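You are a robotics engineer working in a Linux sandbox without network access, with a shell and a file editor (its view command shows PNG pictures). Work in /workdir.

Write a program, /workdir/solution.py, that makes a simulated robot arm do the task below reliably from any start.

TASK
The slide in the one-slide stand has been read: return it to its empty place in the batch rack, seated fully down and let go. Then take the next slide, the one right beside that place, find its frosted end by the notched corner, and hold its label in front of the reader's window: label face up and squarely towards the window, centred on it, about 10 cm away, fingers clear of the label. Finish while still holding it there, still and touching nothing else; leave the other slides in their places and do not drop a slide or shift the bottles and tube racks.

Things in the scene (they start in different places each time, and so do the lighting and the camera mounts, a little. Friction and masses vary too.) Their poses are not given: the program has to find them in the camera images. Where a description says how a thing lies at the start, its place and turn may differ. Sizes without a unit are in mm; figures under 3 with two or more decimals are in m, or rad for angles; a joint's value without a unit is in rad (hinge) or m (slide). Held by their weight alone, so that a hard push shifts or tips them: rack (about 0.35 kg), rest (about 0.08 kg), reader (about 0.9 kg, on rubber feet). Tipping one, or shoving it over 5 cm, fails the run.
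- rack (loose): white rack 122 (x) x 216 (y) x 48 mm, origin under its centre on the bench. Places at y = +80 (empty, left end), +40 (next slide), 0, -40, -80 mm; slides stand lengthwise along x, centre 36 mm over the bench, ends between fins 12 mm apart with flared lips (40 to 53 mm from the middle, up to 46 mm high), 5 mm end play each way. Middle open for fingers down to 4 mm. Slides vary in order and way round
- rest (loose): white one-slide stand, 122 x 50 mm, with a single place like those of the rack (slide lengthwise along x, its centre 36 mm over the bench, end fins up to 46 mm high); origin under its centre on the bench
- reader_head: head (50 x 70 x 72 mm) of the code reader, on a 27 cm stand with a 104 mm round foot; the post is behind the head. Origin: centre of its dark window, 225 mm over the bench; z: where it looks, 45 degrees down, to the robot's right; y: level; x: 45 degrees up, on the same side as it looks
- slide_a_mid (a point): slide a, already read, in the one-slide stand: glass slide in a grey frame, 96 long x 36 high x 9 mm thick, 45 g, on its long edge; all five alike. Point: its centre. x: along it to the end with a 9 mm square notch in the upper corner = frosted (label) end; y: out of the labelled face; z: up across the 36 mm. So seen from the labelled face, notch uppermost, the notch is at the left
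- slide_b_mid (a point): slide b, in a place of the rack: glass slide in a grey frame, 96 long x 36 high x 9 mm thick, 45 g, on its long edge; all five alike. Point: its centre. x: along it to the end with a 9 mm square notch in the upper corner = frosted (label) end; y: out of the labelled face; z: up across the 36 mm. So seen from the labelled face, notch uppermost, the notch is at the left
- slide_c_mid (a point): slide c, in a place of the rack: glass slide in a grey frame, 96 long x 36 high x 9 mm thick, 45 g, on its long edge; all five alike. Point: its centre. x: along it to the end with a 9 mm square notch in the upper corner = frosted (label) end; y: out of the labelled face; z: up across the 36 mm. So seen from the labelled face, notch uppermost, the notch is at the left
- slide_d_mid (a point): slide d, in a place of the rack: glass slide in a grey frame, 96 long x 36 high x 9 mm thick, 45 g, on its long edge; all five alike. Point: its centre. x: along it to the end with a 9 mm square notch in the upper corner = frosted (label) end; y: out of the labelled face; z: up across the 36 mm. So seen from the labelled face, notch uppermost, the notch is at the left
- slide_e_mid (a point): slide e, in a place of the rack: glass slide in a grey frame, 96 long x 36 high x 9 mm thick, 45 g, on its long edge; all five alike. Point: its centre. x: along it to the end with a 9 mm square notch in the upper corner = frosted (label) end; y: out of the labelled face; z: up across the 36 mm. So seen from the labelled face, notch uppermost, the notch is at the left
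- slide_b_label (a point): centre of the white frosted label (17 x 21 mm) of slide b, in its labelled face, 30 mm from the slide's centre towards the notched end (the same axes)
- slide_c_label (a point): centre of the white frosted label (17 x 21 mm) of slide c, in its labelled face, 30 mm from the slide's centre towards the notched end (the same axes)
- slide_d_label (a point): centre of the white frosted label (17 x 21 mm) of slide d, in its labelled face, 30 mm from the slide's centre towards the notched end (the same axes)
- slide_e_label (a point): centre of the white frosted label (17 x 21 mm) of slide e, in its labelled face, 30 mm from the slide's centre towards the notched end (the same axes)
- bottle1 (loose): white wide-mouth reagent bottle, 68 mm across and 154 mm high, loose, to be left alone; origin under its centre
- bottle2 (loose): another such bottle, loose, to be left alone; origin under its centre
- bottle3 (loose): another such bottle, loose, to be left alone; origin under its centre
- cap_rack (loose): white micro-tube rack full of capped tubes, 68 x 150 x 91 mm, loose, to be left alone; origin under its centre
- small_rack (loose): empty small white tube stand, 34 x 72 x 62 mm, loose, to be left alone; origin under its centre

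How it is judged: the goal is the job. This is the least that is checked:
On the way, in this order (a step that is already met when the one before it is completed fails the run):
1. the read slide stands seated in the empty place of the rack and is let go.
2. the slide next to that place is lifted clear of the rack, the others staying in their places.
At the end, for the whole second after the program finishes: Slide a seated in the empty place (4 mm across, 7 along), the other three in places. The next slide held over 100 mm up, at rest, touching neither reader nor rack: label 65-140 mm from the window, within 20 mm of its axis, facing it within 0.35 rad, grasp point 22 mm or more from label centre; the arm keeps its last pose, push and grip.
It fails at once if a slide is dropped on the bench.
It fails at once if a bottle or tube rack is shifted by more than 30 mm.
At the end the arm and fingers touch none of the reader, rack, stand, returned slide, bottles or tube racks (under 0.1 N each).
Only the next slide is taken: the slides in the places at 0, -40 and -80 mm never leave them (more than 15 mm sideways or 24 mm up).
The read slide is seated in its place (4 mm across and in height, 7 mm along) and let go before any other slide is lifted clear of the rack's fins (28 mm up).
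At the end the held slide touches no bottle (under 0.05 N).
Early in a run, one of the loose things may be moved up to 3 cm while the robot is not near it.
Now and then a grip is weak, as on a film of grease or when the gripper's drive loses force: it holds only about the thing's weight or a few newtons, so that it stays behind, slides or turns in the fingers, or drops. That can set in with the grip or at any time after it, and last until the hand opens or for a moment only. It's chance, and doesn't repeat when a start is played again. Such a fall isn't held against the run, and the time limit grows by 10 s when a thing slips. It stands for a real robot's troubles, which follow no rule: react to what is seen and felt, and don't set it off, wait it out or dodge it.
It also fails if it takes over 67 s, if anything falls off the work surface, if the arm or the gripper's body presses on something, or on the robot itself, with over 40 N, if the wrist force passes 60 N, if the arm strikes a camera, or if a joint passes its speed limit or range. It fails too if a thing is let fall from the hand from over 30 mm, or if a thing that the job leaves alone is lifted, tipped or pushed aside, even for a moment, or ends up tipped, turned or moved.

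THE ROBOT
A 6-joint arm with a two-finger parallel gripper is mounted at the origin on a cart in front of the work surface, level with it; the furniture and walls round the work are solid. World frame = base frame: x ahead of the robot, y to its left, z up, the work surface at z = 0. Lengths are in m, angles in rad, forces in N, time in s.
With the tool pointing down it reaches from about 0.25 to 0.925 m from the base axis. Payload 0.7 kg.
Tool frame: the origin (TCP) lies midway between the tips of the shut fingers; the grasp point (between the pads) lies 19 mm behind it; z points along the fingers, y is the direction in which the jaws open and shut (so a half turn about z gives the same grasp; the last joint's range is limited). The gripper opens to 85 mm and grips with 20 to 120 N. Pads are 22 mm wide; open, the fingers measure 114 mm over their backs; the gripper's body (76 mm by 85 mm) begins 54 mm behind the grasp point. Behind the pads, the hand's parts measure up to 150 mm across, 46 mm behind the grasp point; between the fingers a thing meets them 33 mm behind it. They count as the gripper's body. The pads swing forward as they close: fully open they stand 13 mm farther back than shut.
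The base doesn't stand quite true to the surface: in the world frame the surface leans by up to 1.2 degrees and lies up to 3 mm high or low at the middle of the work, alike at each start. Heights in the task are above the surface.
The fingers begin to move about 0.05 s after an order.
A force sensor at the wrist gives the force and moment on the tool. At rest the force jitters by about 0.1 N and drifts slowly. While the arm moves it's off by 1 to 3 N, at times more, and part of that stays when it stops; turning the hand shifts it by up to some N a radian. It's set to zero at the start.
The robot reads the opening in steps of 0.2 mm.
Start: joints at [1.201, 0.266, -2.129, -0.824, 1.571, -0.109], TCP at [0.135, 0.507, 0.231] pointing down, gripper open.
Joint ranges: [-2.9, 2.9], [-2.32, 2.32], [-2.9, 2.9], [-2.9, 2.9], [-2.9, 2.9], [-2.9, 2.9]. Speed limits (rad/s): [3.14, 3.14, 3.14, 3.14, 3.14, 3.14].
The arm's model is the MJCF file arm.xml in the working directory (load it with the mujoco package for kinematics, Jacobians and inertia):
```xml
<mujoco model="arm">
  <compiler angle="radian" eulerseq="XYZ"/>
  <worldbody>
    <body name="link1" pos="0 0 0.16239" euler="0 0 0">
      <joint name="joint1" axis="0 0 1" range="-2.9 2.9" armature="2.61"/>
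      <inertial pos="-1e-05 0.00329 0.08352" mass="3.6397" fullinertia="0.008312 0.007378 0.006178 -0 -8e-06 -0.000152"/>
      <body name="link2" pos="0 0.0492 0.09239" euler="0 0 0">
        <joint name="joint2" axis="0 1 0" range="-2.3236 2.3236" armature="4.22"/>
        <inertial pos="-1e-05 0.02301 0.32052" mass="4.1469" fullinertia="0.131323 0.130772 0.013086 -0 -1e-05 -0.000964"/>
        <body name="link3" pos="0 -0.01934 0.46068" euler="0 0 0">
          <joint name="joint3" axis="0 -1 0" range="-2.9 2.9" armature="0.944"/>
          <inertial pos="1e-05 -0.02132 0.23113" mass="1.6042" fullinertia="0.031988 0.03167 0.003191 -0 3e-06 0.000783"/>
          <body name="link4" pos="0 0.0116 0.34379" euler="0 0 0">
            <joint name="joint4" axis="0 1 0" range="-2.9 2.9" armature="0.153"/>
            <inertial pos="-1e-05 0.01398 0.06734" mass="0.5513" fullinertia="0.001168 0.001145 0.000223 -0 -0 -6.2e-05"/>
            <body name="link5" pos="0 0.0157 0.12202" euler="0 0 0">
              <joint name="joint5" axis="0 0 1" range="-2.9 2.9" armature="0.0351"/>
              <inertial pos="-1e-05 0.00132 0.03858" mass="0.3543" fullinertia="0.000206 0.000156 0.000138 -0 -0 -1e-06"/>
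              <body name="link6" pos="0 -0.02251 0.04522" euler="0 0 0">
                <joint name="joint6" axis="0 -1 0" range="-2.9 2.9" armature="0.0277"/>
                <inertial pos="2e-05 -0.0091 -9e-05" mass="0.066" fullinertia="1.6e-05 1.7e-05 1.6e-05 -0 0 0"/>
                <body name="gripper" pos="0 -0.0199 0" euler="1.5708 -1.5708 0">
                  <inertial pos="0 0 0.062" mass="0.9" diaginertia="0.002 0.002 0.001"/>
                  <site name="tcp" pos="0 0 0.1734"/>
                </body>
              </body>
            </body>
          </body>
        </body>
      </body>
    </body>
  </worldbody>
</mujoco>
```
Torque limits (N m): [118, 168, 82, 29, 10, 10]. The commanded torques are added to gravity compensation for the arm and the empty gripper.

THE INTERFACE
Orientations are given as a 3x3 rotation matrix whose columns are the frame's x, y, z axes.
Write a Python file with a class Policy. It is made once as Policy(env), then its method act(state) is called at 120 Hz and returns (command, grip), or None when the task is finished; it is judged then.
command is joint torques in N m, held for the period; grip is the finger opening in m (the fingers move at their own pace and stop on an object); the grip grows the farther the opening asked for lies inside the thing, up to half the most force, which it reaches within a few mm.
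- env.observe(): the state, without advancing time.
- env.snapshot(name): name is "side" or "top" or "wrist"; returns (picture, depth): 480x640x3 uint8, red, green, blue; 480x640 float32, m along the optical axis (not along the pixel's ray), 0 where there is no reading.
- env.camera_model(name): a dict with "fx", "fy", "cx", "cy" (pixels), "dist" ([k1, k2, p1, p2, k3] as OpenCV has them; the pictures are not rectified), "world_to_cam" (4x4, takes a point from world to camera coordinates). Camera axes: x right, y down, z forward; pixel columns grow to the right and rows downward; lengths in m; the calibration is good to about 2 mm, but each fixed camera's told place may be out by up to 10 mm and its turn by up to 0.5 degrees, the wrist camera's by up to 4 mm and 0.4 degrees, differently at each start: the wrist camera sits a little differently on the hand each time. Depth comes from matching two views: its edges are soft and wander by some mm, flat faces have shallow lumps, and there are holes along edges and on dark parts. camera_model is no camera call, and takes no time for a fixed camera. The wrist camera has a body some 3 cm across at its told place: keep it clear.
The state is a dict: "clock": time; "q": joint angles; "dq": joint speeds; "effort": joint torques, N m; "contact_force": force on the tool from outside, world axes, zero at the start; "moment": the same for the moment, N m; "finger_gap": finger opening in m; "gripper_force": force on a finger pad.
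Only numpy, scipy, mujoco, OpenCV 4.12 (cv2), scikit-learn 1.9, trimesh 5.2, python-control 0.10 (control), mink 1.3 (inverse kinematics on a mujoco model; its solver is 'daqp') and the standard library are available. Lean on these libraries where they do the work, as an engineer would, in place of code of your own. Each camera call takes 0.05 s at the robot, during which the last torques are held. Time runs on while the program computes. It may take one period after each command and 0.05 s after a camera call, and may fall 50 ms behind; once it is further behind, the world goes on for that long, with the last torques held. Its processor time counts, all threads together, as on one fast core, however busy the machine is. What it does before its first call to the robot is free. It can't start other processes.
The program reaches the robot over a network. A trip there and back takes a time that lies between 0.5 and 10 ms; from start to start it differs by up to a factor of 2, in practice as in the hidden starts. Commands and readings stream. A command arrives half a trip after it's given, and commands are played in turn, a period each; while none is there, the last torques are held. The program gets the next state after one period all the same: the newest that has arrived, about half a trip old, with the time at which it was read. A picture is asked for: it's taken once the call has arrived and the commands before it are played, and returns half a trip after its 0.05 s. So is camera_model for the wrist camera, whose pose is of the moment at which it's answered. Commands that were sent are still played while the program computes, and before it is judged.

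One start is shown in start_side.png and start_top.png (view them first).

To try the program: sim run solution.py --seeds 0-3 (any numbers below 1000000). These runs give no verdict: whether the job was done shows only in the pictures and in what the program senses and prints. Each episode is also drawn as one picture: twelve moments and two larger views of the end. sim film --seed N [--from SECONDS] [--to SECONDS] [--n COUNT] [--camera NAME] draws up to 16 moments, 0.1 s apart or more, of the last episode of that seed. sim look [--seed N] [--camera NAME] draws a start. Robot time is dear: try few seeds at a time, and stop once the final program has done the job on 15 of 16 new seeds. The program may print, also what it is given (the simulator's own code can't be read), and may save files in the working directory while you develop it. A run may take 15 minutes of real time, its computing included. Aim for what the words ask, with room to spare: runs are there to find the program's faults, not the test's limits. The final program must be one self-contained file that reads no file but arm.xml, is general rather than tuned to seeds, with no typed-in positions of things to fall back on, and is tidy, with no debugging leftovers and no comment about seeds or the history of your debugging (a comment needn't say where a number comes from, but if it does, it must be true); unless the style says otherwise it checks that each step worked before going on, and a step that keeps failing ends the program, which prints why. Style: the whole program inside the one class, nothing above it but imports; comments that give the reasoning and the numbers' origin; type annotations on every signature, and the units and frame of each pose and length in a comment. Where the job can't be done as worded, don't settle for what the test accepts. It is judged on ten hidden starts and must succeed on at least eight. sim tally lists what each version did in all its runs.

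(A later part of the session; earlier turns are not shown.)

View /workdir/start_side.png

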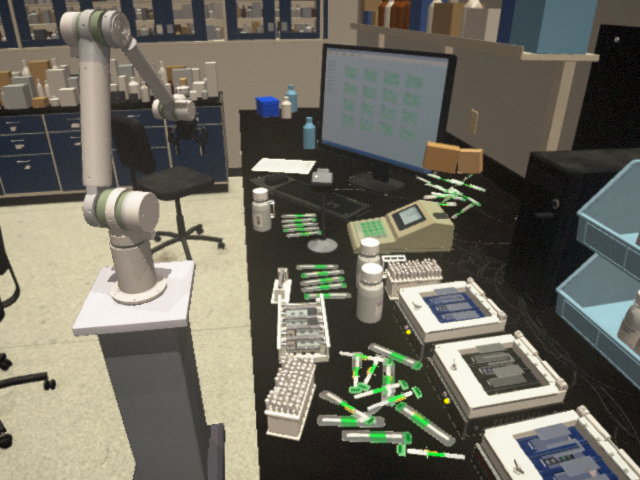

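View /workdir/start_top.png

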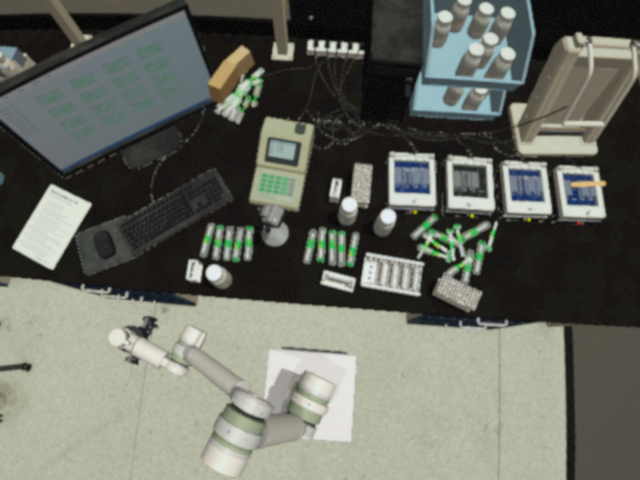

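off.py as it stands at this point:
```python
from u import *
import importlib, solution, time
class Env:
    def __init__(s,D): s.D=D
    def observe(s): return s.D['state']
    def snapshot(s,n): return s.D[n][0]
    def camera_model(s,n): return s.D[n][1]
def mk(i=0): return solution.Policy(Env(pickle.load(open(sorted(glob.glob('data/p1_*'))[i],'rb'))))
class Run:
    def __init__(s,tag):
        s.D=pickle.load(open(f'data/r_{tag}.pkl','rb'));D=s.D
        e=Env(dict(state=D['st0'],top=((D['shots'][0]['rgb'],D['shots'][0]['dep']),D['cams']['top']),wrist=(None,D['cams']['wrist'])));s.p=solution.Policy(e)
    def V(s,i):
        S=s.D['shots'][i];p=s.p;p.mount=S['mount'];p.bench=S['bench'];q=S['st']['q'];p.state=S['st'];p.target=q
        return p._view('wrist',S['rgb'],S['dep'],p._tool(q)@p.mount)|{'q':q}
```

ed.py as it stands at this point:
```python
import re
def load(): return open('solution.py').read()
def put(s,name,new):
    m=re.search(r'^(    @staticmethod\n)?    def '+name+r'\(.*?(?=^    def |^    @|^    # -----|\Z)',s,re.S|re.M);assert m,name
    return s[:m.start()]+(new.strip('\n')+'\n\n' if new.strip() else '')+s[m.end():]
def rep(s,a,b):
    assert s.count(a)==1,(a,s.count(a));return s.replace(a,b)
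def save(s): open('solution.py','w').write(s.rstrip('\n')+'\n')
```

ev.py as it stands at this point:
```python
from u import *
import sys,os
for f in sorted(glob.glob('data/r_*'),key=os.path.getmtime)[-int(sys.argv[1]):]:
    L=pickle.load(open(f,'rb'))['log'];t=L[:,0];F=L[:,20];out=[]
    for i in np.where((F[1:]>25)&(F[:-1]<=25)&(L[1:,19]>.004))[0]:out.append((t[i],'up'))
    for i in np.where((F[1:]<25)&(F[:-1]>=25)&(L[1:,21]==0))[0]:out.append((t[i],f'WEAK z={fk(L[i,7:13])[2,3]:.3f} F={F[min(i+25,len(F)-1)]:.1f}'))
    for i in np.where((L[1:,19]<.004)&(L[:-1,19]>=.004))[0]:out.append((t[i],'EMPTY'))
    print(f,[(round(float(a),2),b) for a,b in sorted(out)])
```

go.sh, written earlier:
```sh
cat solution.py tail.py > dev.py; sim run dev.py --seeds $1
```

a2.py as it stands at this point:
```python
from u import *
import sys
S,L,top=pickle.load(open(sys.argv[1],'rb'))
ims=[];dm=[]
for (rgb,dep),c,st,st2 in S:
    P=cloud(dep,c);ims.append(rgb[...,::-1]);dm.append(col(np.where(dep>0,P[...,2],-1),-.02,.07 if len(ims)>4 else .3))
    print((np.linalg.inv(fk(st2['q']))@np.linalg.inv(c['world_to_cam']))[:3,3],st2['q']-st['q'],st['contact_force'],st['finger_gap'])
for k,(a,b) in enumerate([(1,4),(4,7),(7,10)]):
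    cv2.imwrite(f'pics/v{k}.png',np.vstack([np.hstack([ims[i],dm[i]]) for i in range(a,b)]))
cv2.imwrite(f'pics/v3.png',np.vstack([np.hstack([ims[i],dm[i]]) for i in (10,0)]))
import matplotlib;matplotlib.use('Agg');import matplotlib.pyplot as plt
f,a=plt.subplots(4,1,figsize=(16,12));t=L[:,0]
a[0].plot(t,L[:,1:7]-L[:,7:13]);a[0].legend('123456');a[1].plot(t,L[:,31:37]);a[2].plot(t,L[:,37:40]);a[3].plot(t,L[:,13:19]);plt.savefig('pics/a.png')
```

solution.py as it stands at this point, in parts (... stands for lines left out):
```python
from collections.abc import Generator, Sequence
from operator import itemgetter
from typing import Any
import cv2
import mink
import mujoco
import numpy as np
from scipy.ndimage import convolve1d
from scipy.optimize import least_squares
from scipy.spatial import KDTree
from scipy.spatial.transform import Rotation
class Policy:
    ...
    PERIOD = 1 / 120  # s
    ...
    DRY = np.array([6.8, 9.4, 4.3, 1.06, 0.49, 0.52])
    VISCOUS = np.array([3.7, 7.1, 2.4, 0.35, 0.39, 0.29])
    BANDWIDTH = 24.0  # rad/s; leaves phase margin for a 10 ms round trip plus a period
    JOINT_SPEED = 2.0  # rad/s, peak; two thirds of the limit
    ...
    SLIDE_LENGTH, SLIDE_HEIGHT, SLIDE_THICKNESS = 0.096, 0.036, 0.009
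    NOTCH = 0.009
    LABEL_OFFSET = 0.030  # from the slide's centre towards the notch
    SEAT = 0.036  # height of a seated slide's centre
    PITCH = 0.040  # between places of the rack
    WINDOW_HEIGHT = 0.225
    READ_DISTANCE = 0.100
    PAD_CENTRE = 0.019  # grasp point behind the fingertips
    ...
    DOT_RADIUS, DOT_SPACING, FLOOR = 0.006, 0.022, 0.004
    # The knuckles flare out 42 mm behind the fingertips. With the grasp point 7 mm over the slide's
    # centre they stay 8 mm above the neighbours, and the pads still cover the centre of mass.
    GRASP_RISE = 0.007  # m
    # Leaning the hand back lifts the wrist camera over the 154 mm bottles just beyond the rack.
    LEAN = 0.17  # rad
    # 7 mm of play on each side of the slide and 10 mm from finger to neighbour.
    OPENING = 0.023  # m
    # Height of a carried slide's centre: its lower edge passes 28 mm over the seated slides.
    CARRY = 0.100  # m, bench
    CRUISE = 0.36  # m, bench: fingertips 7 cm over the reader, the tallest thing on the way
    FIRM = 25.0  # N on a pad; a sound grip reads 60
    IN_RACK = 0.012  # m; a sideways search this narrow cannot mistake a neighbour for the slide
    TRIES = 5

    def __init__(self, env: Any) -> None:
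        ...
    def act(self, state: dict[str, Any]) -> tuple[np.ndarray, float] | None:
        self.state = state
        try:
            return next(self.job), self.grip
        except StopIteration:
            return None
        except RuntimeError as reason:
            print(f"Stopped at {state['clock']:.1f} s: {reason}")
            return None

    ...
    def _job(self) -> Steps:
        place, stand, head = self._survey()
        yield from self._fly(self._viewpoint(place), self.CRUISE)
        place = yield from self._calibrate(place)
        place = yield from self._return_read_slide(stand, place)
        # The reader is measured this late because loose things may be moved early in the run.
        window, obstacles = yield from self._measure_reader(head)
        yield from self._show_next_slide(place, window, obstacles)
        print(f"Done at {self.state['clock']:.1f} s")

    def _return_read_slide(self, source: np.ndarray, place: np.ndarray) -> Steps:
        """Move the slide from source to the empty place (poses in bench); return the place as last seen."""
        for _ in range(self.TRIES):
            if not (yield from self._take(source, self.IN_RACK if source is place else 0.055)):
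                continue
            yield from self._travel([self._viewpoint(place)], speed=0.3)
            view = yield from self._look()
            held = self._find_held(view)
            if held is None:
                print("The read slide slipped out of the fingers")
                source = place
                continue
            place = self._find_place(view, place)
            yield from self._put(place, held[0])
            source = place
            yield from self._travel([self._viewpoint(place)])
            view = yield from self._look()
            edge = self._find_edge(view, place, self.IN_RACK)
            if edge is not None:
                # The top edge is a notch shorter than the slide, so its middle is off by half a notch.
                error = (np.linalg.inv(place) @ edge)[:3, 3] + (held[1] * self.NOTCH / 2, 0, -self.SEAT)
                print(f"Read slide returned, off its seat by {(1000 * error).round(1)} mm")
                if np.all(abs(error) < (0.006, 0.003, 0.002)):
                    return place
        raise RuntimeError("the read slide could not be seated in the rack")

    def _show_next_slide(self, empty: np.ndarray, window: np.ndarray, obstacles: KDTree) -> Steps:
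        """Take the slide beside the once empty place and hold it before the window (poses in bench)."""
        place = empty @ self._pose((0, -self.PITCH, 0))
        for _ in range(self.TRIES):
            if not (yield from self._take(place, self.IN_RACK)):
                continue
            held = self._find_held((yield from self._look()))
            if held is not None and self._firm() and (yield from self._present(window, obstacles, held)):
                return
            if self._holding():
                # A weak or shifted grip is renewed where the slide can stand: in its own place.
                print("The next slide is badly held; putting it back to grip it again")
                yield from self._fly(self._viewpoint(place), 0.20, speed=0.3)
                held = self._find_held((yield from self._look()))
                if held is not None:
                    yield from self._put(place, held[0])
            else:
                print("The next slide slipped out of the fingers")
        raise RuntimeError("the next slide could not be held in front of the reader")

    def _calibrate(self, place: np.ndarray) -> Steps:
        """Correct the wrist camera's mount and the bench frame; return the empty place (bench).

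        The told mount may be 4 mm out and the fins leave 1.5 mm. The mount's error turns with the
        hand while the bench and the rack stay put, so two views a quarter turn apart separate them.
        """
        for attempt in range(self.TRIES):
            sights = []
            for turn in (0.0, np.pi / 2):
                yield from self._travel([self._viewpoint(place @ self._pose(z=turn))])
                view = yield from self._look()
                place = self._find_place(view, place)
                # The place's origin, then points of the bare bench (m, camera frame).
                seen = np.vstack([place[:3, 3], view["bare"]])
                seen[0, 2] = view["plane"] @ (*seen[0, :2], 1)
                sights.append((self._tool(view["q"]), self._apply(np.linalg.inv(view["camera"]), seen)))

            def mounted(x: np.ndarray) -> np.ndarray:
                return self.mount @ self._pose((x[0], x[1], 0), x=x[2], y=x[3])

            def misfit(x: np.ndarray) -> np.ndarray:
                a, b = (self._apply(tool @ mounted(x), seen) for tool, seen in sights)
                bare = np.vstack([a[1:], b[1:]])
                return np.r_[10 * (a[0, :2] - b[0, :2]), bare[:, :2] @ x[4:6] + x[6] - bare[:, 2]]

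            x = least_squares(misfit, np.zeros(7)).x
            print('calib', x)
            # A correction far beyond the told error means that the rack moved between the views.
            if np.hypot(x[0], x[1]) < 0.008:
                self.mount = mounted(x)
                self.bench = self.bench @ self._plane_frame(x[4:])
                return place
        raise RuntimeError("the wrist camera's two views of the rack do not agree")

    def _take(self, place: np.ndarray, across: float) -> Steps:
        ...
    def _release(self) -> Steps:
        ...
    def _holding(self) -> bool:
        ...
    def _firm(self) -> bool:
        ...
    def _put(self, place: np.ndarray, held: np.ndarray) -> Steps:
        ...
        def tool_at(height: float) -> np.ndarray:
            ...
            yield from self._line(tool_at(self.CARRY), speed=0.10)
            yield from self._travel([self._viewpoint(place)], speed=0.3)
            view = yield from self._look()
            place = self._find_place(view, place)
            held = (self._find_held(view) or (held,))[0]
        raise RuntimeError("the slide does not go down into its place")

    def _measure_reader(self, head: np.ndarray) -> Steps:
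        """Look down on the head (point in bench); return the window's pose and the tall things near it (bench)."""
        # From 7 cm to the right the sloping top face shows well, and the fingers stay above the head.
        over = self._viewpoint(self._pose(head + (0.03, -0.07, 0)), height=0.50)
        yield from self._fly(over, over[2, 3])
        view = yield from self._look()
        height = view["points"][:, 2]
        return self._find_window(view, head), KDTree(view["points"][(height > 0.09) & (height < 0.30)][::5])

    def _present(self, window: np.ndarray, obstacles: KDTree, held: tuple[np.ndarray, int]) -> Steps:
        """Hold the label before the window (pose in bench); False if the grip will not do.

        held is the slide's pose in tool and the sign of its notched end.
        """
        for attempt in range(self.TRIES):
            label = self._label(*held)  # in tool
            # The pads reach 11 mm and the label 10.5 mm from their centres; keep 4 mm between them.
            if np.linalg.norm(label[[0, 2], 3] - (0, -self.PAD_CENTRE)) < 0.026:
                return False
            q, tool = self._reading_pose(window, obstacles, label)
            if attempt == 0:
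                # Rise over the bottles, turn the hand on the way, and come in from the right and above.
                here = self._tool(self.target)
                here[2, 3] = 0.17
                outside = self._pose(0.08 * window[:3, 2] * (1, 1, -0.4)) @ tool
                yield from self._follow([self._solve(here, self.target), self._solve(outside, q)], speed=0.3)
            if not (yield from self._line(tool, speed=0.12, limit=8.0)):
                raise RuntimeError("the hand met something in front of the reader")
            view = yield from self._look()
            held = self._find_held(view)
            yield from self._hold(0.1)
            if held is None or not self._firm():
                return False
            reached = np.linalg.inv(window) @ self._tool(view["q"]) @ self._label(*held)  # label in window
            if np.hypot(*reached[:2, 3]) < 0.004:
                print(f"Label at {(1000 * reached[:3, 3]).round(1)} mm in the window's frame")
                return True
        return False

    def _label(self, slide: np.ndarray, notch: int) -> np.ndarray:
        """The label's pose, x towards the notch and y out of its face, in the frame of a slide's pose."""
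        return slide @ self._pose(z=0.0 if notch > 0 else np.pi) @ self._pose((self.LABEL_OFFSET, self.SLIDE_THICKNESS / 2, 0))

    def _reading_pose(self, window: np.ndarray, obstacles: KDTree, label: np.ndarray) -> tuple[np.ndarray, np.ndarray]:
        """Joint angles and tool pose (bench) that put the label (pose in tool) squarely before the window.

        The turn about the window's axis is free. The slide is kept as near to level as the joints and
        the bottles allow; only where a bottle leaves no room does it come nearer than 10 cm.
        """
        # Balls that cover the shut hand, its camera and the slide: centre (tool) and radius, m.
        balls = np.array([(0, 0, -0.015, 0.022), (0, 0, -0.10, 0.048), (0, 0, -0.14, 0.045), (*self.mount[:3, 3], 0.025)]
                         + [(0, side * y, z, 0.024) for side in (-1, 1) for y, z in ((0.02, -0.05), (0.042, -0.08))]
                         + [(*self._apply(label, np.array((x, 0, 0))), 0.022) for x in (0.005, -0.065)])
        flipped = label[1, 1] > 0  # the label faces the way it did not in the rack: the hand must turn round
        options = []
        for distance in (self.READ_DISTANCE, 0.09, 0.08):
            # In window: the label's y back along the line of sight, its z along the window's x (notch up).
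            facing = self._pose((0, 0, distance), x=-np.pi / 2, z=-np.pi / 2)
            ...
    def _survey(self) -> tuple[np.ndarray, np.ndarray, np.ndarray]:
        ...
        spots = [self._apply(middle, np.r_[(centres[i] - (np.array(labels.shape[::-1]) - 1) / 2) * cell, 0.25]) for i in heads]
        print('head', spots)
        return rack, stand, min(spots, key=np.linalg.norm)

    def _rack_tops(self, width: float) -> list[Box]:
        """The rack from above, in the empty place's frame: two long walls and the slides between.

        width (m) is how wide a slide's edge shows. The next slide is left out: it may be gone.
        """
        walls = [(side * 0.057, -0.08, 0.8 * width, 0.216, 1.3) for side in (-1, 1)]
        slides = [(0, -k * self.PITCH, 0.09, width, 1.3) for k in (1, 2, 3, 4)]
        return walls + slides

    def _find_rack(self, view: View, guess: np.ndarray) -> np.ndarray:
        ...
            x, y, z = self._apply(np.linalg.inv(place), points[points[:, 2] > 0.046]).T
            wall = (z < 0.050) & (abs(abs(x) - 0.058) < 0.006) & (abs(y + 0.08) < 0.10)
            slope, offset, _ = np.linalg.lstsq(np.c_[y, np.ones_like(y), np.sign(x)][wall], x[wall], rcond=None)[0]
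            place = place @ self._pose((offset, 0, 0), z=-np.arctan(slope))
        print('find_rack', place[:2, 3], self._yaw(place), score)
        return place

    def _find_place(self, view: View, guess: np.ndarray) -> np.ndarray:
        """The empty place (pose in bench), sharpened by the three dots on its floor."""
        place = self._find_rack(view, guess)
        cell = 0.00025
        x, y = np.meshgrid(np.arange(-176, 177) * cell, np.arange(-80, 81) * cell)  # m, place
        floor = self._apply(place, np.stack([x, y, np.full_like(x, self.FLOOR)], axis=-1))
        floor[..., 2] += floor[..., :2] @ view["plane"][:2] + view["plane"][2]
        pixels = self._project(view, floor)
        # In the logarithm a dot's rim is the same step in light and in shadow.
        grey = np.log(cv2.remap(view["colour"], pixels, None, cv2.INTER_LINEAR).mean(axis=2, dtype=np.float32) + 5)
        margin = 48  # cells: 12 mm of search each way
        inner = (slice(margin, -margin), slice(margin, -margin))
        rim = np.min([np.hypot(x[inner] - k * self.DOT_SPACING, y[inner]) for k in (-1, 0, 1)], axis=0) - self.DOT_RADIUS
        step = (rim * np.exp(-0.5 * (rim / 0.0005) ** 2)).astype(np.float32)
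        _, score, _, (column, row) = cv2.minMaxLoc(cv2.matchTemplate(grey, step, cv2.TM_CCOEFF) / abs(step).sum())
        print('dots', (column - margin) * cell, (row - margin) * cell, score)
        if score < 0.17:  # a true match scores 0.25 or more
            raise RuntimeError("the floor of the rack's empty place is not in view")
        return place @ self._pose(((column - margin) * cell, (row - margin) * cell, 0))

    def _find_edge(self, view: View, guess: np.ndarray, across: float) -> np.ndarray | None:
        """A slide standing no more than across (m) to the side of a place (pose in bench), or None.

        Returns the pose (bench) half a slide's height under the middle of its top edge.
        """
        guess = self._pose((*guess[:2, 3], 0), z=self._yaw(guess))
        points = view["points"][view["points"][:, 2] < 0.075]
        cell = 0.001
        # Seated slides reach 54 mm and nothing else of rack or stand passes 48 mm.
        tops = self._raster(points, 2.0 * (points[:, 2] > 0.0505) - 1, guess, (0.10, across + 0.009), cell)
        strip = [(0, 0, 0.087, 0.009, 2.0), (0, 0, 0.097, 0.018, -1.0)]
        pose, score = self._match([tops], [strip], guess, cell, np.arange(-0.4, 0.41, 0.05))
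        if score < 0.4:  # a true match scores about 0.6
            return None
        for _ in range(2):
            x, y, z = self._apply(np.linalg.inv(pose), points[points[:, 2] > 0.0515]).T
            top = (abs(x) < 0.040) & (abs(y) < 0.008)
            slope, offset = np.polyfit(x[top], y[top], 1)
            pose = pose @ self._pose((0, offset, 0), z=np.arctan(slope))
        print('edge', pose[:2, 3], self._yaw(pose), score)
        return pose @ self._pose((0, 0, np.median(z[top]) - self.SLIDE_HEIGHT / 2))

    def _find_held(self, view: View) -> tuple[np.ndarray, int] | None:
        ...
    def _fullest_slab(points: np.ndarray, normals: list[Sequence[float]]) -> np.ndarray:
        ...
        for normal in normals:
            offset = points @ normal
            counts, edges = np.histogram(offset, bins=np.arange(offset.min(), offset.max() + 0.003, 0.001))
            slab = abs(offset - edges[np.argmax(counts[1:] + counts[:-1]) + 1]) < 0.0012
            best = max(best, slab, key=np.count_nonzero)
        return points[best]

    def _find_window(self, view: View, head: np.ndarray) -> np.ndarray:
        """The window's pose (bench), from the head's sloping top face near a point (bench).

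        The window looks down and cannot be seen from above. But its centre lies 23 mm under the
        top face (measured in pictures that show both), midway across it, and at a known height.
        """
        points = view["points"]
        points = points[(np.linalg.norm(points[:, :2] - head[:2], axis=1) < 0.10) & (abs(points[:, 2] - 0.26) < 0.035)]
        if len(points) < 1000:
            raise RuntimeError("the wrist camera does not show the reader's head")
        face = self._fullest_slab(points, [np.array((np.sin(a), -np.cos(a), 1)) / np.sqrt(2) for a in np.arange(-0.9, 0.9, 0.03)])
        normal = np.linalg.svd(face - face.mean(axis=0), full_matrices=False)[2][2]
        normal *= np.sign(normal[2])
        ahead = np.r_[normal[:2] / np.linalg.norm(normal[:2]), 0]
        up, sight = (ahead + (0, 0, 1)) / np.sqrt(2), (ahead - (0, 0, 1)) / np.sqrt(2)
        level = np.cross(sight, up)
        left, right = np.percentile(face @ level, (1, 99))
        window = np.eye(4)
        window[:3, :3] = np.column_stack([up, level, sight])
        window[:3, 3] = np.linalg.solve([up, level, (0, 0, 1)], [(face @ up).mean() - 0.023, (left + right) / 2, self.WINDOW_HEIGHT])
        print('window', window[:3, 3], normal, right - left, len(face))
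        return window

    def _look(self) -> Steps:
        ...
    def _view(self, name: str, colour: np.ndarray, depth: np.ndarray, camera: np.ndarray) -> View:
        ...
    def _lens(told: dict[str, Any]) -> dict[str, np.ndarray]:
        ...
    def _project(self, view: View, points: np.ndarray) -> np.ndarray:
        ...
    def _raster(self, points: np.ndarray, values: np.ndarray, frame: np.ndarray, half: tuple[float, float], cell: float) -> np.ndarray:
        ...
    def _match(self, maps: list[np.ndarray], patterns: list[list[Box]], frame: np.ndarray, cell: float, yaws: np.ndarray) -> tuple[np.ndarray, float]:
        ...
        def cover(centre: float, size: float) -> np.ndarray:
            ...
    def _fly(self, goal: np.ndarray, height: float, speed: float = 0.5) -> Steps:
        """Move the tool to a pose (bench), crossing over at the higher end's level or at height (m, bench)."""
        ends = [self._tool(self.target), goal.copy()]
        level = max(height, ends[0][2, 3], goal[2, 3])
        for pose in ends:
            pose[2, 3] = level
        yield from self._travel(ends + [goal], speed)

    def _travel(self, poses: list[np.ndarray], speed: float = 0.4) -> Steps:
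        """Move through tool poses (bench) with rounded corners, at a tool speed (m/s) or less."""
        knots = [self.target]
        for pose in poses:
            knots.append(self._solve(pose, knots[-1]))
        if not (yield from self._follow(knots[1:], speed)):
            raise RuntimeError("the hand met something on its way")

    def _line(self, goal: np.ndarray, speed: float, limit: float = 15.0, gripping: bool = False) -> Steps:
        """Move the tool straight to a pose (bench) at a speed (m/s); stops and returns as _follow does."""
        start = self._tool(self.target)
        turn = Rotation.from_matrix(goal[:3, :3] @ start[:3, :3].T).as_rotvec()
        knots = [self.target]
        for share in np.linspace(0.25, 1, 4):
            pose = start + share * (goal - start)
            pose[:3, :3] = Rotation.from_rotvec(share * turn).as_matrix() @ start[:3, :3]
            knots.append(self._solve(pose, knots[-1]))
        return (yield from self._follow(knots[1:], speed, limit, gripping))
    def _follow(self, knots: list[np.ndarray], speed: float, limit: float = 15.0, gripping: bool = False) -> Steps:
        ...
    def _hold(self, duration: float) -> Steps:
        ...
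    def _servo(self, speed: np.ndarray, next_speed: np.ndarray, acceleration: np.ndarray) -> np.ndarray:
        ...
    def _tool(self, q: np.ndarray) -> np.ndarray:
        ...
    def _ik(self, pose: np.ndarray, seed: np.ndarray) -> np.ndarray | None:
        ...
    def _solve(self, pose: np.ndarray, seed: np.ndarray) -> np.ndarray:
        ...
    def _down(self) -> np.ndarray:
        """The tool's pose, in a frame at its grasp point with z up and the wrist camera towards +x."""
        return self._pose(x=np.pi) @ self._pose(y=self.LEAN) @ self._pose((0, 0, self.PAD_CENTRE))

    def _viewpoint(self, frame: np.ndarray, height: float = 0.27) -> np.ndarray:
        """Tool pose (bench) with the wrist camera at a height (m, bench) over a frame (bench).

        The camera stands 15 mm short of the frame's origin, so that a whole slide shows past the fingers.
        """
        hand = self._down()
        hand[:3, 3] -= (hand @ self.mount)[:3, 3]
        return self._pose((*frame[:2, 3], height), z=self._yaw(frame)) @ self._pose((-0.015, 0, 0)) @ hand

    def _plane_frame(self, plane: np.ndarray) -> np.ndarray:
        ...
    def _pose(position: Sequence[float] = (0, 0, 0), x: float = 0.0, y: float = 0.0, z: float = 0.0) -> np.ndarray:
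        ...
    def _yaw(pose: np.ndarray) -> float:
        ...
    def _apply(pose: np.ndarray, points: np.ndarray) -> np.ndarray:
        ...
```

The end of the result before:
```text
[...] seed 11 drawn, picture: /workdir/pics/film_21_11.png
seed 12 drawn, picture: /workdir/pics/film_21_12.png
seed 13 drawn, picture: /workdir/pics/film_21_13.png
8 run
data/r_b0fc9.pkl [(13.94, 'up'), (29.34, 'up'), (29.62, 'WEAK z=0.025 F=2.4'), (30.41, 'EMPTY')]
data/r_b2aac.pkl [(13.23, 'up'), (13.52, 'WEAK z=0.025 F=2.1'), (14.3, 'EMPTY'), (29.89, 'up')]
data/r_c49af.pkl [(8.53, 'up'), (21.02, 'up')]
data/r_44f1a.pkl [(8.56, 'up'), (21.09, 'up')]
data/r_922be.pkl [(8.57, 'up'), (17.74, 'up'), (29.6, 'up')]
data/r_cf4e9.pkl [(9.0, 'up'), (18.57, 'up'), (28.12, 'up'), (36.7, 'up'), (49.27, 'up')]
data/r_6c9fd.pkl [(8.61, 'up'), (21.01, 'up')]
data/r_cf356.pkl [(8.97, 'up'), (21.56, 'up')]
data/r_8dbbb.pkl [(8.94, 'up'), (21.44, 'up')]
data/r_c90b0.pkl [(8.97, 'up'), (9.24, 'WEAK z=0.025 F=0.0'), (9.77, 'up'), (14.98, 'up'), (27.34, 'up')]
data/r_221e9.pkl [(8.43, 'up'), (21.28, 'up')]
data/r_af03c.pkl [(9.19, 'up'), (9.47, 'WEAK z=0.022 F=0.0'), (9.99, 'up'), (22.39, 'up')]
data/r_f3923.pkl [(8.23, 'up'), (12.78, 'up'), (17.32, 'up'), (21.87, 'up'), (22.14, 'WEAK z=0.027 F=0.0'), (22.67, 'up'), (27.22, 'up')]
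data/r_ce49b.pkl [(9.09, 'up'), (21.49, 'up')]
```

```bash
cd /workdir; cat > t6.py <<'E'
from off import *
import matplotlib;matplotlib.use('Agg');import matplotlib.pyplot as plt
f,ax=plt.subplots(2,2,figsize=(18,10))
for k,(t,a,b) in enumerate([('f3923',7,10.5),('c90b0',8.5,11.5),('f3923',21,24),('221e9',12,16)]):
    L=Run(t).D['log'];L=L[(L[:,0]>a)&(L[:,0]<b)];A=ax.flat[k];A.plot(L[:,0],L[:,13:16],L[:,0],L[:,20]/10,L[:,0],[fk(q)[2,3]*100 for q in L[:,7:13]]);A.grid()
plt.tight_layout();plt.savefig('pics/a.png',dpi=90)
E
python t6.py
```

View /workdir/pics/a.png

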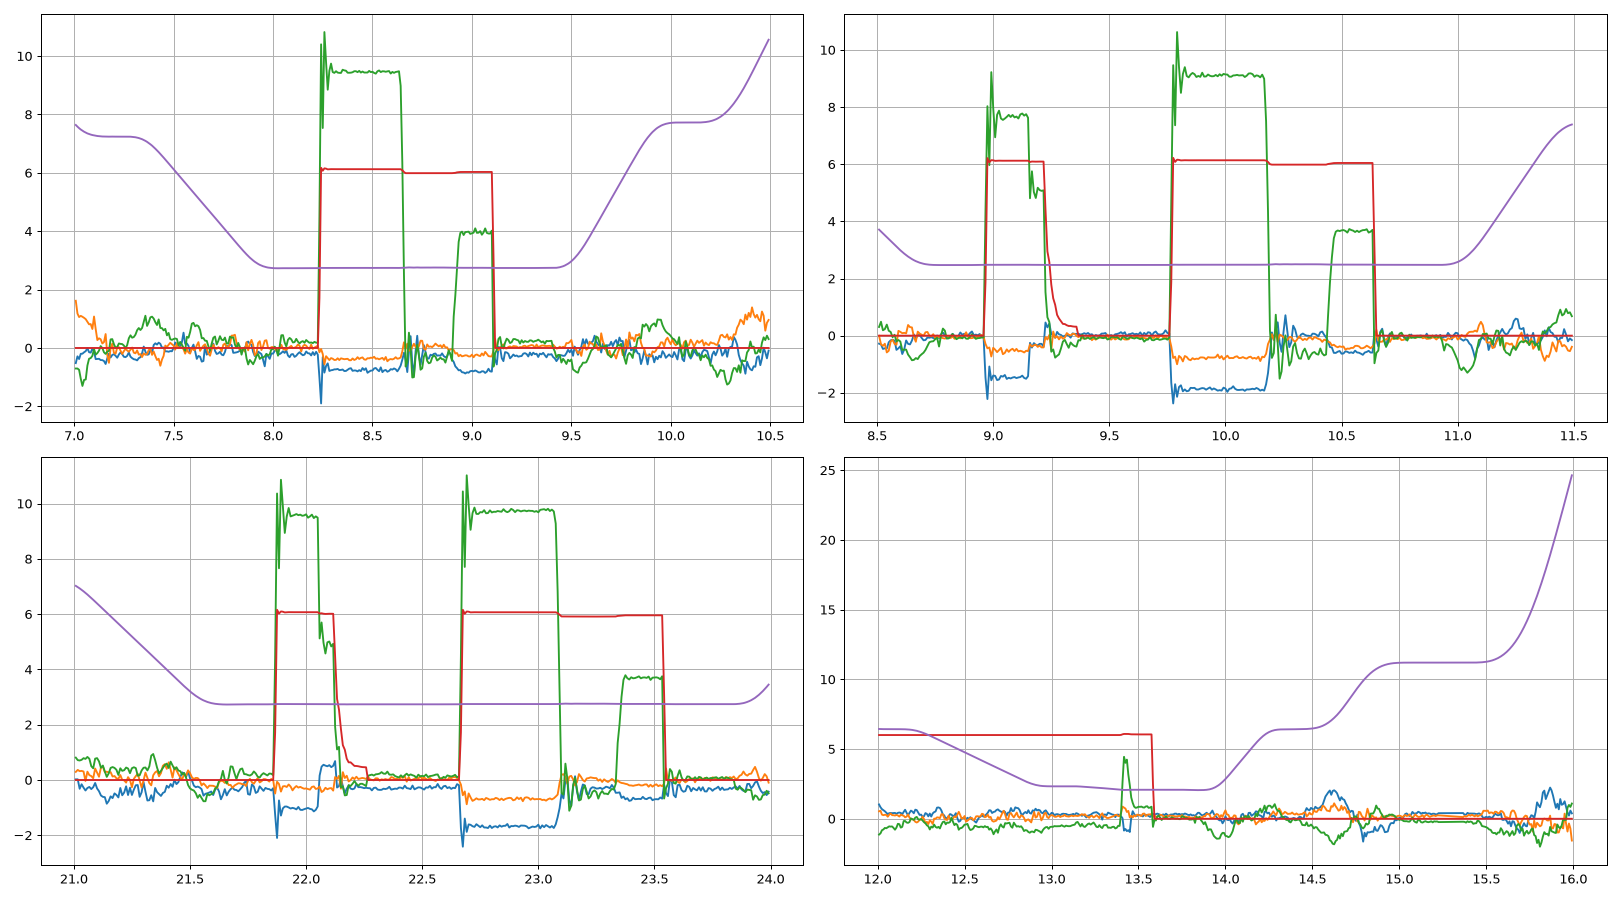

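```bash
cd /workdir; python - <<'E'
from ed import *
s=load()
s=put(s,'_return_read_slide','''
    def _return_read_slide(self, stand: np.ndarray, place: np.ndarray) -> Steps:
        """Move the slide from the stand to the empty place (poses in bench); return the place as last seen."""
        # Where to look for the slide, and how far to either side (m). The stand is known only from
        # the top camera (2 cm) and may have been moved since (3 cm).
        spots = [(stand, 0.055)]
        for _ in range(self.TRIES):
            if not self._holding() and (yield from self._take(spots)) is None:
                continue
            view, place = yield from self._sight_place(place, speed=0.3)
            spots = [(place, self.IN_RACK), (stand, 0.055)]
            held = self._find_held(view)
            if held is None:
                print("The read slide slipped out of the fingers")
                yield from self._release()
            elif (yield from self._put(place, held[0])):
                yield from self._travel([self._viewpoint(place)])
                edge = self._find_edge((yield from self._look()), place, self.IN_RACK)
                if edge is None:
                    continue
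                seen = np.linalg.inv(place) @ self._centre(edge, held[1])  # slide in place
                error = seen[:3, 3] - (0, 0, self.SEAT)
                print(f"The read slide is {(1000 * error).round(1)} mm off its seat")
                # The play in a place is 5 mm along and 1.5 mm across; 0.04 rad lifts one end by 4 mm.
                if np.all(abs(error) < (0.006, 0.003, 0.002)) and abs(seen[2, 0]) < 0.04:
                    return place
        raise RuntimeError("the read slide could not be seated in the rack")
''')
s=put(s,'_show_next_slide','''
    def _show_next_slide(self, place: np.ndarray, window: np.ndarray, obstacles: KDTree) -> Steps:
        """Take the slide from a place and hold it before the window (poses in bench)."""
        for _ in range(self.TRIES):
            taken = yield from self._take([(place, self.IN_RACK)])
            if taken is not None:
                if (yield from self._present(window, obstacles, taken)):
                    return
                # A grip can only be renewed where the slide stands by itself: in its own place.
                yield from self._put_back(place)
        raise RuntimeError("the next slide could not be held in front of the reader")
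''')
s=rep(s,"self._show_next_slide(place, window, obstacles)","self._show_next_slide(place @ self._pose((0, -self.PITCH, 0)), window, obstacles)")
s=rep(s,'''                yield from self._travel([self._viewpoint(place @ self._pose(z=turn))])
                view = yield from self._look()
                place = self._find_place(view, place)
''','''                view, place = yield from self._sight_place(place, turn)
''')
s=rep(s,"for attempt in range(self.TRIES):\n            sights","for _ in range(self.TRIES):\n            sights")
s=put(s,'_take','''
    def _sight_place(self, place: np.ndarray, turn: float = 0.0, speed: float = 0.4) -> Steps:
        """Look at the rack's empty place (pose in bench), the hand turned by turn (rad) from along it.

        speed is in m/s. Returns the view and the place as seen in it.
        """
        for _ in range(self.TRIES):
            yield from self._travel([self._viewpoint(place @ self._pose(z=turn))], speed)
            view = yield from self._look()
            guess, place = place, self._find_rack(view, place)
            # From farther off the fingers or the held slide could hide the dots.
            if np.linalg.norm(place[:2, 3] - guess[:2, 3]) < 0.015:
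                sharp = self._find_dots(view, place)
                if sharp is not None:
                    return view, sharp
        raise RuntimeError("the floor of the rack's empty place is not in view")

    def _sight_slide(self, spots: list[tuple[np.ndarray, float]]) -> Steps:
        """Return the first standing slide (as _find_edge does) at spots: place (bench), sideways search (m)."""
        for place, across in spots:
            yield from self._fly(self._viewpoint(place), 0.0)
            edge = self._find_edge((yield from self._look()), place, across)
            if edge is not None and np.linalg.norm(edge[:2, 3] - place[:2, 3]) > 0.010:
                # Seen from one side the soft depth shifts the edge, so look again from right above.
                yield from self._travel([self._viewpoint(edge)])
                edge = self._find_edge((yield from self._look()), edge, self.IN_RACK)
            if edge is not None:
                return edge
        raise RuntimeError("the slide does not stand in a place; if it has fallen over it cannot be gripped by its faces")

    def _take(self, spots: list[tuple[np.ndarray, float]]) -> Steps:
        """Find a slide (see _sight_slide), grip and lift it; return it as _find_held does, or None."""
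        edge = yield from self._sight_slide(spots)
        # The middle of the top edge lies 4.5 mm farther from the label than the slide's centre does.
        grasp = self._pose(edge[:3, 3] + (0, 0, self.GRASP_RISE), z=self._yaw(edge)) @ self._down()  # tool in bench
        lifted = self._pose((0, 0, self.CARRY - self.SEAT)) @ grasp
        yield from self._travel([self._pose((0, 0, 0.045)) @ grasp])  # fingertips 13 mm over the slide
        if (yield from self._line(grasp, speed=0.08, limit=8.0)) and (yield from self._close()):
            # The closing pads press the slide down with up to 11 N, and that goes as the hand rises.
            if (yield from self._line(lifted, speed=0.10, limit=20.0, gripping=True)):
                held = self._find_held((yield from self._look()))
                if held is not None and self._firm() and self._deep(held[0]):
                    return held
                if held is not None:
                    yield from self._put_back(self._standing_place(self._centre(edge, held[1])))
                    return None
            print("The grip failed on the way up")
            if self._holding():
                yield from self._line(grasp, speed=0.08, limit=5.0)
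        yield from self._release()
        yield from self._line(lifted, speed=0.12)
        return None

    def _close(self) -> Steps:
        """Shut the fingers on a standing slide, afresh if the grip feels weak; True once it is firm."""
        for _ in range(self.TRIES):
            self.grip = 0.0
            yield from self._hold(0.5)
            if self._firm():
                return True
            print(f"Weak grip ({self.state['gripper_force']:.0f} N); opening the fingers")
            yield from self._release()
        return False
''')
s=put(s,'_put','''
    def _deep(self, slide: np.ndarray) -> bool:
        """Whether the pads hold a slide (pose in tool) near its middle and about level."""
        slide = self._down() @ slide  # from the grasp point, z up when gripping
        # Sunk 15 mm, the slide has 15 mm left between the pads; 0.3 rad is as far as the hand can lean to suit.
        return abs(slide[0, 3]) < 0.015 and slide[2, 3] > -self.GRASP_RISE - 0.015 and abs(slide[2, 0]) < 0.3

    def _put(self, place: np.ndarray, held: np.ndarray) -> Steps:
        """Lower the held slide (pose in tool) into a place (pose in bench), let go and withdraw.

        If it catches on the way it is lifted out again, still held, and False is returned.
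        """
        def tool_at(height: float) -> np.ndarray:
            """Tool pose (bench) with the slide's centre at a height (m) over the place."""
            return place @ self._pose((0, 0, height)) @ np.linalg.inv(held)

        clear = tool_at(0.080)  # the slide's lower edge 14 mm over the rack
        yield from self._travel([clear], speed=0.2)
        if (yield from self._line(tool_at(self.SEAT + 0.003), speed=0.06, limit=6.0)):
            # Creep on until the seat is felt; a weak grip slides instead, hence the stop 2 mm beyond.
            yield from self._line(tool_at(self.SEAT - 0.002), speed=0.012, limit=3.5)
        # A slide that met resistance within the fins' last 10 mm can only drop onto its seat.
        down = (self._tool(self.state["q"]) @ held)[2, 3] < self.SEAT + 0.010
        if down or not self._holding():
            yield from self._release()
        else:
            print("The slide caught on the way down")
        yield from self._line(clear, speed=0.15, limit=25.0)
        return not self._holding()

    def _put_back(self, place: np.ndarray) -> Steps:
        """Stand a badly held slide in the place (pose in bench) it came from, so as to grip it afresh."""
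        print("The slide has slipped or is weakly held; going back to its place")
        for _ in range(self.TRIES):
            yield from self._travel([self._viewpoint(place)], speed=0.3)
            held = self._find_held((yield from self._look()))
            if held is None and not self._holding():
                yield from self._release()
                return
            if held is not None and (yield from self._put(place, held[0])):
                return
        raise RuntimeError("the badly held slide does not go back into its place")
''')
s=put(s,'_measure_reader','''
    def _measure_reader(self, head: np.ndarray) -> Steps:
        """Look down on the head (m, bench); return the window's pose and the tall things near it (bench)."""
        for _ in range(self.TRIES):
            # From 7 cm to the right the sloping top face shows well, and the fingers stay above the head.
            over = self._viewpoint(self._pose(head + (0.02, -0.07, 0)), height=0.50)
            yield from self._fly(over, over[2, 3])
            points = (yield from self._look())["points"]
            tall = points[(points[:, 2] > 0.09) & (points[:, 2] < 0.30)]  # the fingers are higher still
            top = tall[(np.linalg.norm(tall[:, :2] - head[:2], axis=1) < 0.11) & (tall[:, 2] > self.WINDOW_HEIGHT)]
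            if len(top) < 1000:
                break
            window = self._find_window(top)
            if window is not None:
                return window, KDTree(tall[::5])
            head = top.mean(axis=0)
        raise RuntimeError("the wrist camera does not show the reader's head")
''')
s=put(s,'_present','''
    def _present(self, window: np.ndarray, obstacles: KDTree, held: tuple[np.ndarray, int]) -> Steps:
        """Hold the label before the window (pose in bench); held is as _find_held returns it.

        If the grip will not do, the hand comes back over the rack and False is returned.
        """
        way = []  # joint angles (rad) passed on the way in
        for _ in range(self.TRIES):
            label = self._label(*held)  # in tool
            # The pads reach 11 mm and the label at most 10.5 mm from their centres; keep 4 mm between.
            if np.linalg.norm(label[[0, 2], 3] - (0, -self.PAD_CENTRE)) < 0.026:
                break
            q, tool = self._reading_pose(window, obstacles, label)
            if not way:
                # Rise over the bottles, turn the hand on the way, and come in from the right and above.
                risen = self._tool(self.target)
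                risen[2, 3] = 0.18
                outside = self._pose(0.08 * window[:3, 2] * (1, 1, -0.4)) @ tool
                way = [self._solve(risen, self.target), self._solve(outside, q)]
                yield from self._pass(way, speed=0.3)
            if not (yield from self._line(tool, speed=0.12, limit=8.0)):
                raise RuntimeError("the hand met something in front of the reader")
            view = yield from self._look()
            yield from self._hold(0.1)
            held = self._find_held(view)
            if held is None or not self._firm() or not self._deep(held[0]):
                break
            reached = np.linalg.inv(window) @ self._tool(view["q"]) @ self._label(*held)  # label in window
            # If the slide has moved in the fingers, go round again with its new pose.
            if np.hypot(*reached[:2, 3]) < 0.003:
                print(f"The label is at {(1000 * reached[:3, 3]).round(1)} mm in the window's frame")
                return True
        if way:
            yield from self._pass(way[::-1], speed=0.3)
        return False

    def _centre(self, edge: np.ndarray, notch: int) -> np.ndarray:
        """A slide's pose from its top edge's (same frame): the notch shortens the edge at one end."""
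        return edge @ self._pose((notch * self.NOTCH / 2, 0, 0))

    def _standing_place(self, pose: np.ndarray) -> np.ndarray:
        """The level frame on the bench under a pose, with the same heading (both in bench)."""
        return self._pose((*pose[:2, 3], 0), z=self._yaw(pose))
''')
s=rep(s,"guess = self._pose((*guess[:2, 3], 0), z=self._yaw(guess))","guess = self._standing_place(guess)")
s=rep(s,"if score < 0.4:  # a true","if score < 0.3:  # a true")
s=rep(s,"        return pose @ self._pose((0, 0, np.median(z[top]) - self.SLIDE_HEIGHT / 2))","        slope, height = np.polyfit(x[top], z[top], 1)  # a slide with one end caught stands aslant\n        return pose @ self._pose((0, 0, height), y=-np.arctan(slope)) @ self._pose((0, 0, -self.SLIDE_HEIGHT / 2))")
s=rep(s,'''    def _find_place(self, view: View, guess: np.ndarray) -> np.ndarray:
        """The empty place (pose in bench), sharpened by the three dots on its floor."""
        place = self._find_rack(view, guess)
''','''    def _find_dots(self, view: View, place: np.ndarray) -> np.ndarray | None:
        """The empty place (pose in bench), sharpened by the three dots on its floor; None if they are hidden."""
''')
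s=rep(s,'''or more
            raise RuntimeError("the floor of the rack's empty place is not in view")''','''or more
            return None''')
a=s.index("    def _find_window(");b=s.index("        face = self._fullest_slab(points, [np.array((np.sin(a), -np.cos")
s=s[:a]+'''    def _find_window(self, points: np.ndarray) -> np.ndarray | None:
        """The window's pose (bench) from points (m, bench) on top of the head; None if its face is not whole.

        The window looks down and cannot be seen from above. But its centre lies 23 mm under the sloping
        top face (measured in pictures that show the window), midway across it, and at a known height.
        """
'''+s[b:]
s=rep(s,"        window = np.eye(4)\n","        # Between its rounded edges the face measures 59 mm across, and it slopes at 45 degrees.\n        if abs(right - left - 0.059) > 0.007 or abs(normal[2] - np.sqrt(0.5)) > 0.05:\n            return None\n        window = np.eye(4)\n")
s=put(s,'_travel','''
    def _travel(self, poses: list[np.ndarray], speed: float = 0.4) -> Steps:
        """Move through tool poses (bench) with rounded corners, at a tool speed (m/s) or less."""
        knots = [self.target]
        for pose in poses:
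            knots.append(self._solve(pose, knots[-1]))
        yield from self._pass(knots[1:], speed)

    def _pass(self, knots: list[np.ndarray], speed: float) -> Steps:
        """Move through joint angles (rad) at a tool speed (m/s) or less, where nothing should be touched."""
        if not (yield from self._follow(knots, speed)):
            raise RuntimeError("the hand met something on its way")
''')
s=rep(s,"stands 15 mm short","stands 5 mm short");s=rep(s,"(-0.015, 0, 0)) @ hand","(-0.005, 0, 0)) @ hand")
s=rep(s,"lower edge passes 28 mm over the seated slides.\n    CARRY = 0.100","lower edge passes 38 mm over the seated slides.\n    CARRY = 0.110")
s=rep(s," The next slide is left out: it may be gone.","")
# debug prints go to the development wrapper
s=re.sub(r"^ *print\('.*\n","",s,flags=re.M)
save(s)
E
grep -n "print" solution.py
cat >> tail.py <<'E'
    def _find_held(s, v):
        r = super()._find_held(v)
        if r is not None:
            h = s._down() @ r[0]; print(f"  . {s.state['clock']:.1f} held", h[:3, 3] * 1e3, round(h[2, 0], 3), r[1])
        return r
    def _reading_pose(s, w, o, l):
        q, t = super()._reading_pose(w, o, l); print('  . pose', q.round(2), w[:3, 3], (np.linalg.inv(w) @ t @ l)[0, 0].round(2)); return q, t
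E
cat > inj.py <<'E'

# fault injection, chosen by start: spoofed readings and target errors exercise the retry paths
_Log = Policy
class Policy(_Log):
    n_present = 0; n_put = 0; n_take = 0; spoof = False; lift = False
    def act(s, st):
        if s.grip > 0: s.spoof = False
        if s.lift and s.grip == 0 and s._tool(st['q'])[2, 3] > 0.065: s.spoof = True; s.lift = False
        if s.spoof: st = dict(st, gripper_force=3.0)
        return super().act(st)
    def _take(s, spots):
        s.n_take += 1; s.lift = s.n_take == 1
        return (yield from super()._take(spots))
    def _put(s, place, held):
        s.n_put += 1
        if s.n_put == 1: place = place @ s._pose((0.009, 0, 0))
        return (yield from super()._put(place, held))
    def _present(s, *a):
        s.n_present += 1; s.spoof = s.n_present == 1
        return (yield from super()._present(*a))
E
cat solution.py tail.py inj.py > devinj.py; sim run devinj.py --seeds 10; sh go.sh 12
```

```text
92:            print(f"Stopped at {state['clock']:.1f} s: {reason}")
105:        print(f"Done at {self.state['clock']:.1f} s")
119:                print("The read slide slipped out of the fingers")
128:                print(f"The read slide is {(1000 * error).round(1)} mm off its seat")
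221:            print("The grip failed on the way up")
235:            print(f"Weak grip ({self.state['gripper_force']:.0f} N); opening the fingers")
275:            print("The slide caught on the way down")
281:        print("The slide has slipped or is weakly held; going back to its place")
338:                print(f"The label is at {(1000 * reached[:3, 3]).round(1)} mm in the window's frame")
seed 10: ran (50.67 s, 0.89 s of it while the program computed)
  peaks (forces smoothed over 0.04 s; joint_speed as a share of its limit): {'wrist_N': 6.11, 'joint_speed': 0.64}
  printed:
    The grip failed on the way up
      . 16.3 held [ 4.6645  0.     -6.703 ] -0.002 1
      . 17.7 held [ 4.6511  0.     -6.8746] -0.002 1
    The slide caught on the way down
      . 20.3 held [ 4.5076  0.     -6.7808] -0.003 1
    The read slide is [ 0.4 -0.6 -0.1] mm off its seat
      . 31.7 held [-3.2048  0.     -6.8092] -0.002 -1
      . pose [-0.21  0.53 -1.97 -0.39  2.19  2.49] [0.5464 0.1484 0.225 ] 0.0
      . 35.2 held [-3.4749  0.     -6.7014] -0.001 -1
    The slide has slipped or is weakly held; going back to its place
      . 38.5 held [-3.3132  0.     -6.6919] -0.001 -1
      . 45.8 held [-3.8786  0.     -6.7819] -0.002 -1
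      . pose [-0.21  0.53 -1.97 -0.39  2.19  2.49] [0.5464 0.1484 0.225 ] 0.0
      . 49.4 held [-3.9032  0.     -6.7632] -0.002 -1
    The label is at [  0.2  -0.  100.1] mm in the window's frame
    Done at 49.4 s
    tag 221e9 end 49.3583
seed 10 drawn, picture: /workdir/pics/film_22_10.png
1 run
seed 12: ran (27.75 s, 0.68 s of it while the program computed)
  peaks (forces smoothed over 0.04 s; joint_speed as a share of its limit): {'wrist_N': 9.73, 'joint_speed': 0.64}
  printed:
    Weak grip (12 N); opening the fingers
      . 11.2 held [ 4.5903 -0.     -7.3598] -0.002 1
      . 12.7 held [ 4.3718 -0.     -7.3506] -0.002 1
    The read slide is [-0.5 -0.3 -0.4] mm off its seat
      . 23.6 held [ 4.6673 -0.     -7.4012] -0.001 1
      . pose [-0.41  0.48 -2.44 -1.16  2.36 -0.45] [0.5046 0.0918 0.225 ] 0.0
      . 26.4 held [ 4.6206  0.     -7.1464] -0.001 1
    The label is at [  0.3   0.  100.1] mm in the window's frame
    Done at 26.4 s
    tag f3923 end 26.45
seed 12 drawn, picture: /workdir/pics/film_23_12.png
1 run
```

```bash
cd /workdir; sh go.sh 20-27 | grep -vE "drawn|printed|held"; python ev.py 8
```

```text
seed 20: ran (27.95 s, 0.85 s of it while the program computed)
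  peaks (forces smoothed over 0.04 s; joint_speed as a share of its limit): {'wrist_N': 4.68, 'joint_speed': 0.64}
    The read slide is [ 0.5 -0.4 -0.2] mm off its seat
      . pose [-0.35  0.51 -2.05 -0.54  2.29  2.74] [0.5879 0.0774 0.225 ] -0.1
    The label is at [ -0.1   0.2 100.1] mm in the window's frame
    Done at 26.6 s
    tag 3978d end 26.6417
seed 21: ran (27.37 s, 0.82 s of it while the program computed)
  peaks (forces smoothed over 0.04 s; joint_speed as a share of its limit): {'wrist_N': 4.16, 'joint_speed': 0.64}
    The read slide is [ 0.5 -0.3 -0.4] mm off its seat
      . pose [-0.41  0.61 -2.54 -1.62  2.38 -0.14] [0.5269 0.0852 0.225 ] 0.0
    The label is at [  0.1   0.2 100.1] mm in the window's frame
    Done at 26.1 s
    tag 09252 end 26.0583
seed 22: ran (26.6 s, 0.69 s of it while the program computed)
  peaks (forces smoothed over 0.04 s; joint_speed as a share of its limit): {'wrist_N': 2.62, 'joint_speed': 0.64}
    The read slide is [ 0.5 -0.4 -0.1] mm off its seat
      . pose [-0.3   0.56 -2.19 -0.97  2.36 -0.48] [0.5712 0.1178 0.225 ] 0.0
    The label is at [  0.1   0.2 100.1] mm in the window's frame
    Done at 25.3 s
    tag 793de end 25.2917
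seed 23: ran (27.32 s, 0.55 s of it while the program computed)
  peaks (forces smoothed over 0.04 s; joint_speed as a share of its limit): {'wrist_N': 3.52, 'joint_speed': 0.63}
    The read slide is [ 0.5 -0.3 -0.2] mm off its seat
      . pose [-0.36  0.48 -2.17 -0.7   2.3   2.74] [0.5607 0.0808 0.225 ] 0.0
    The label is at [  0.1   0.  100.1] mm in the window's frame
    Done at 26.0 s
    tag 56178 end 26.0083
seed 24: ran (28.52 s, 0.81 s of it while the program computed)
  peaks (forces smoothed over 0.04 s; joint_speed as a share of its limit): {'wrist_N': 7.54, 'joint_speed': 0.64}
    The read slide is [ 0.5 -0.3 -0.2] mm off its seat
    Weak grip (7 N); opening the fingers
      . pose [-0.4   0.57 -2.34 -1.25  2.38 -0.32] [0.562  0.0722 0.225 ] 0.0
    The label is at [  0.    0.1 100.1] mm in the window's frame
    Done at 27.2 s
    tag 24b10 end 27.2167
seed 25: ran (27.43 s, 0.64 s of it while the program computed)
  peaks (forces smoothed over 0.04 s; joint_speed as a share of its limit): {'wrist_N': 3.03, 'joint_speed': 0.64}
    The read slide is [-0.5 -0.2 -0.4] mm off its seat
      . pose [-0.26  0.69 -2.32 -1.6   2.37  0.03] [0.6077 0.1324 0.225 ] 0.0
    The label is at [  0.3   0.1 100. ] mm in the window's frame
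    Done at 26.1 s
    tag 76467 end 26.125
seed 26: ran (27.75 s, 0.91 s of it while the program computed)
  peaks (forces smoothed over 0.04 s; joint_speed as a share of its limit): {'wrist_N': 9.73, 'joint_speed': 0.64}
    The read slide is [ 0.5 -0.3 -0.3] mm off its seat
      . pose [-0.36  0.58 -2.56 -1.56  2.38 -0.21] [0.507  0.1161 0.225 ] 0.0
    The label is at [  0.1   0.1 100.1] mm in the window's frame
    Done at 26.4 s
    tag 92a30 end 26.45
seed 27: ran (27.69 s, 0.79 s of it while the program computed)
  peaks (forces smoothed over 0.04 s; joint_speed as a share of its limit): {'wrist_N': 4.74, 'joint_speed': 0.63}
    The read slide is [ 0.5 -0.3 -0.3] mm off its seat
      . pose [-0.41  0.41 -2.23 -0.55  2.22  2.53] [0.4952 0.0734 0.225 ] 0.0
    The label is at [ -0.2  -0.  100.1] mm in the window's frame
    Done at 26.4 s
    tag e418b end 26.3833
8 run
data/r_3978d.pkl [(8.54, 'up'), (21.39, 'up')]
data/r_09252.pkl [(8.92, 'up'), (21.57, 'up')]
data/r_56178.pkl [(8.19, 'up'), (20.7, 'up')]
data/r_793de.pkl [(8.35, 'up'), (20.83, 'up')]
data/r_92a30.pkl [(9.06, 'up'), (21.82, 'up')]
data/r_e418b.pkl [(8.55, 'up'), (21.22, 'up')]
data/r_76467.pkl [(8.32, 'up'), (21.43, 'up')]
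data/r_24b10.pkl [(9.36, 'up'), (22.01, 'up'), (22.29, 'WEAK z=0.022 F=0.0'), (22.81, 'up')]
```

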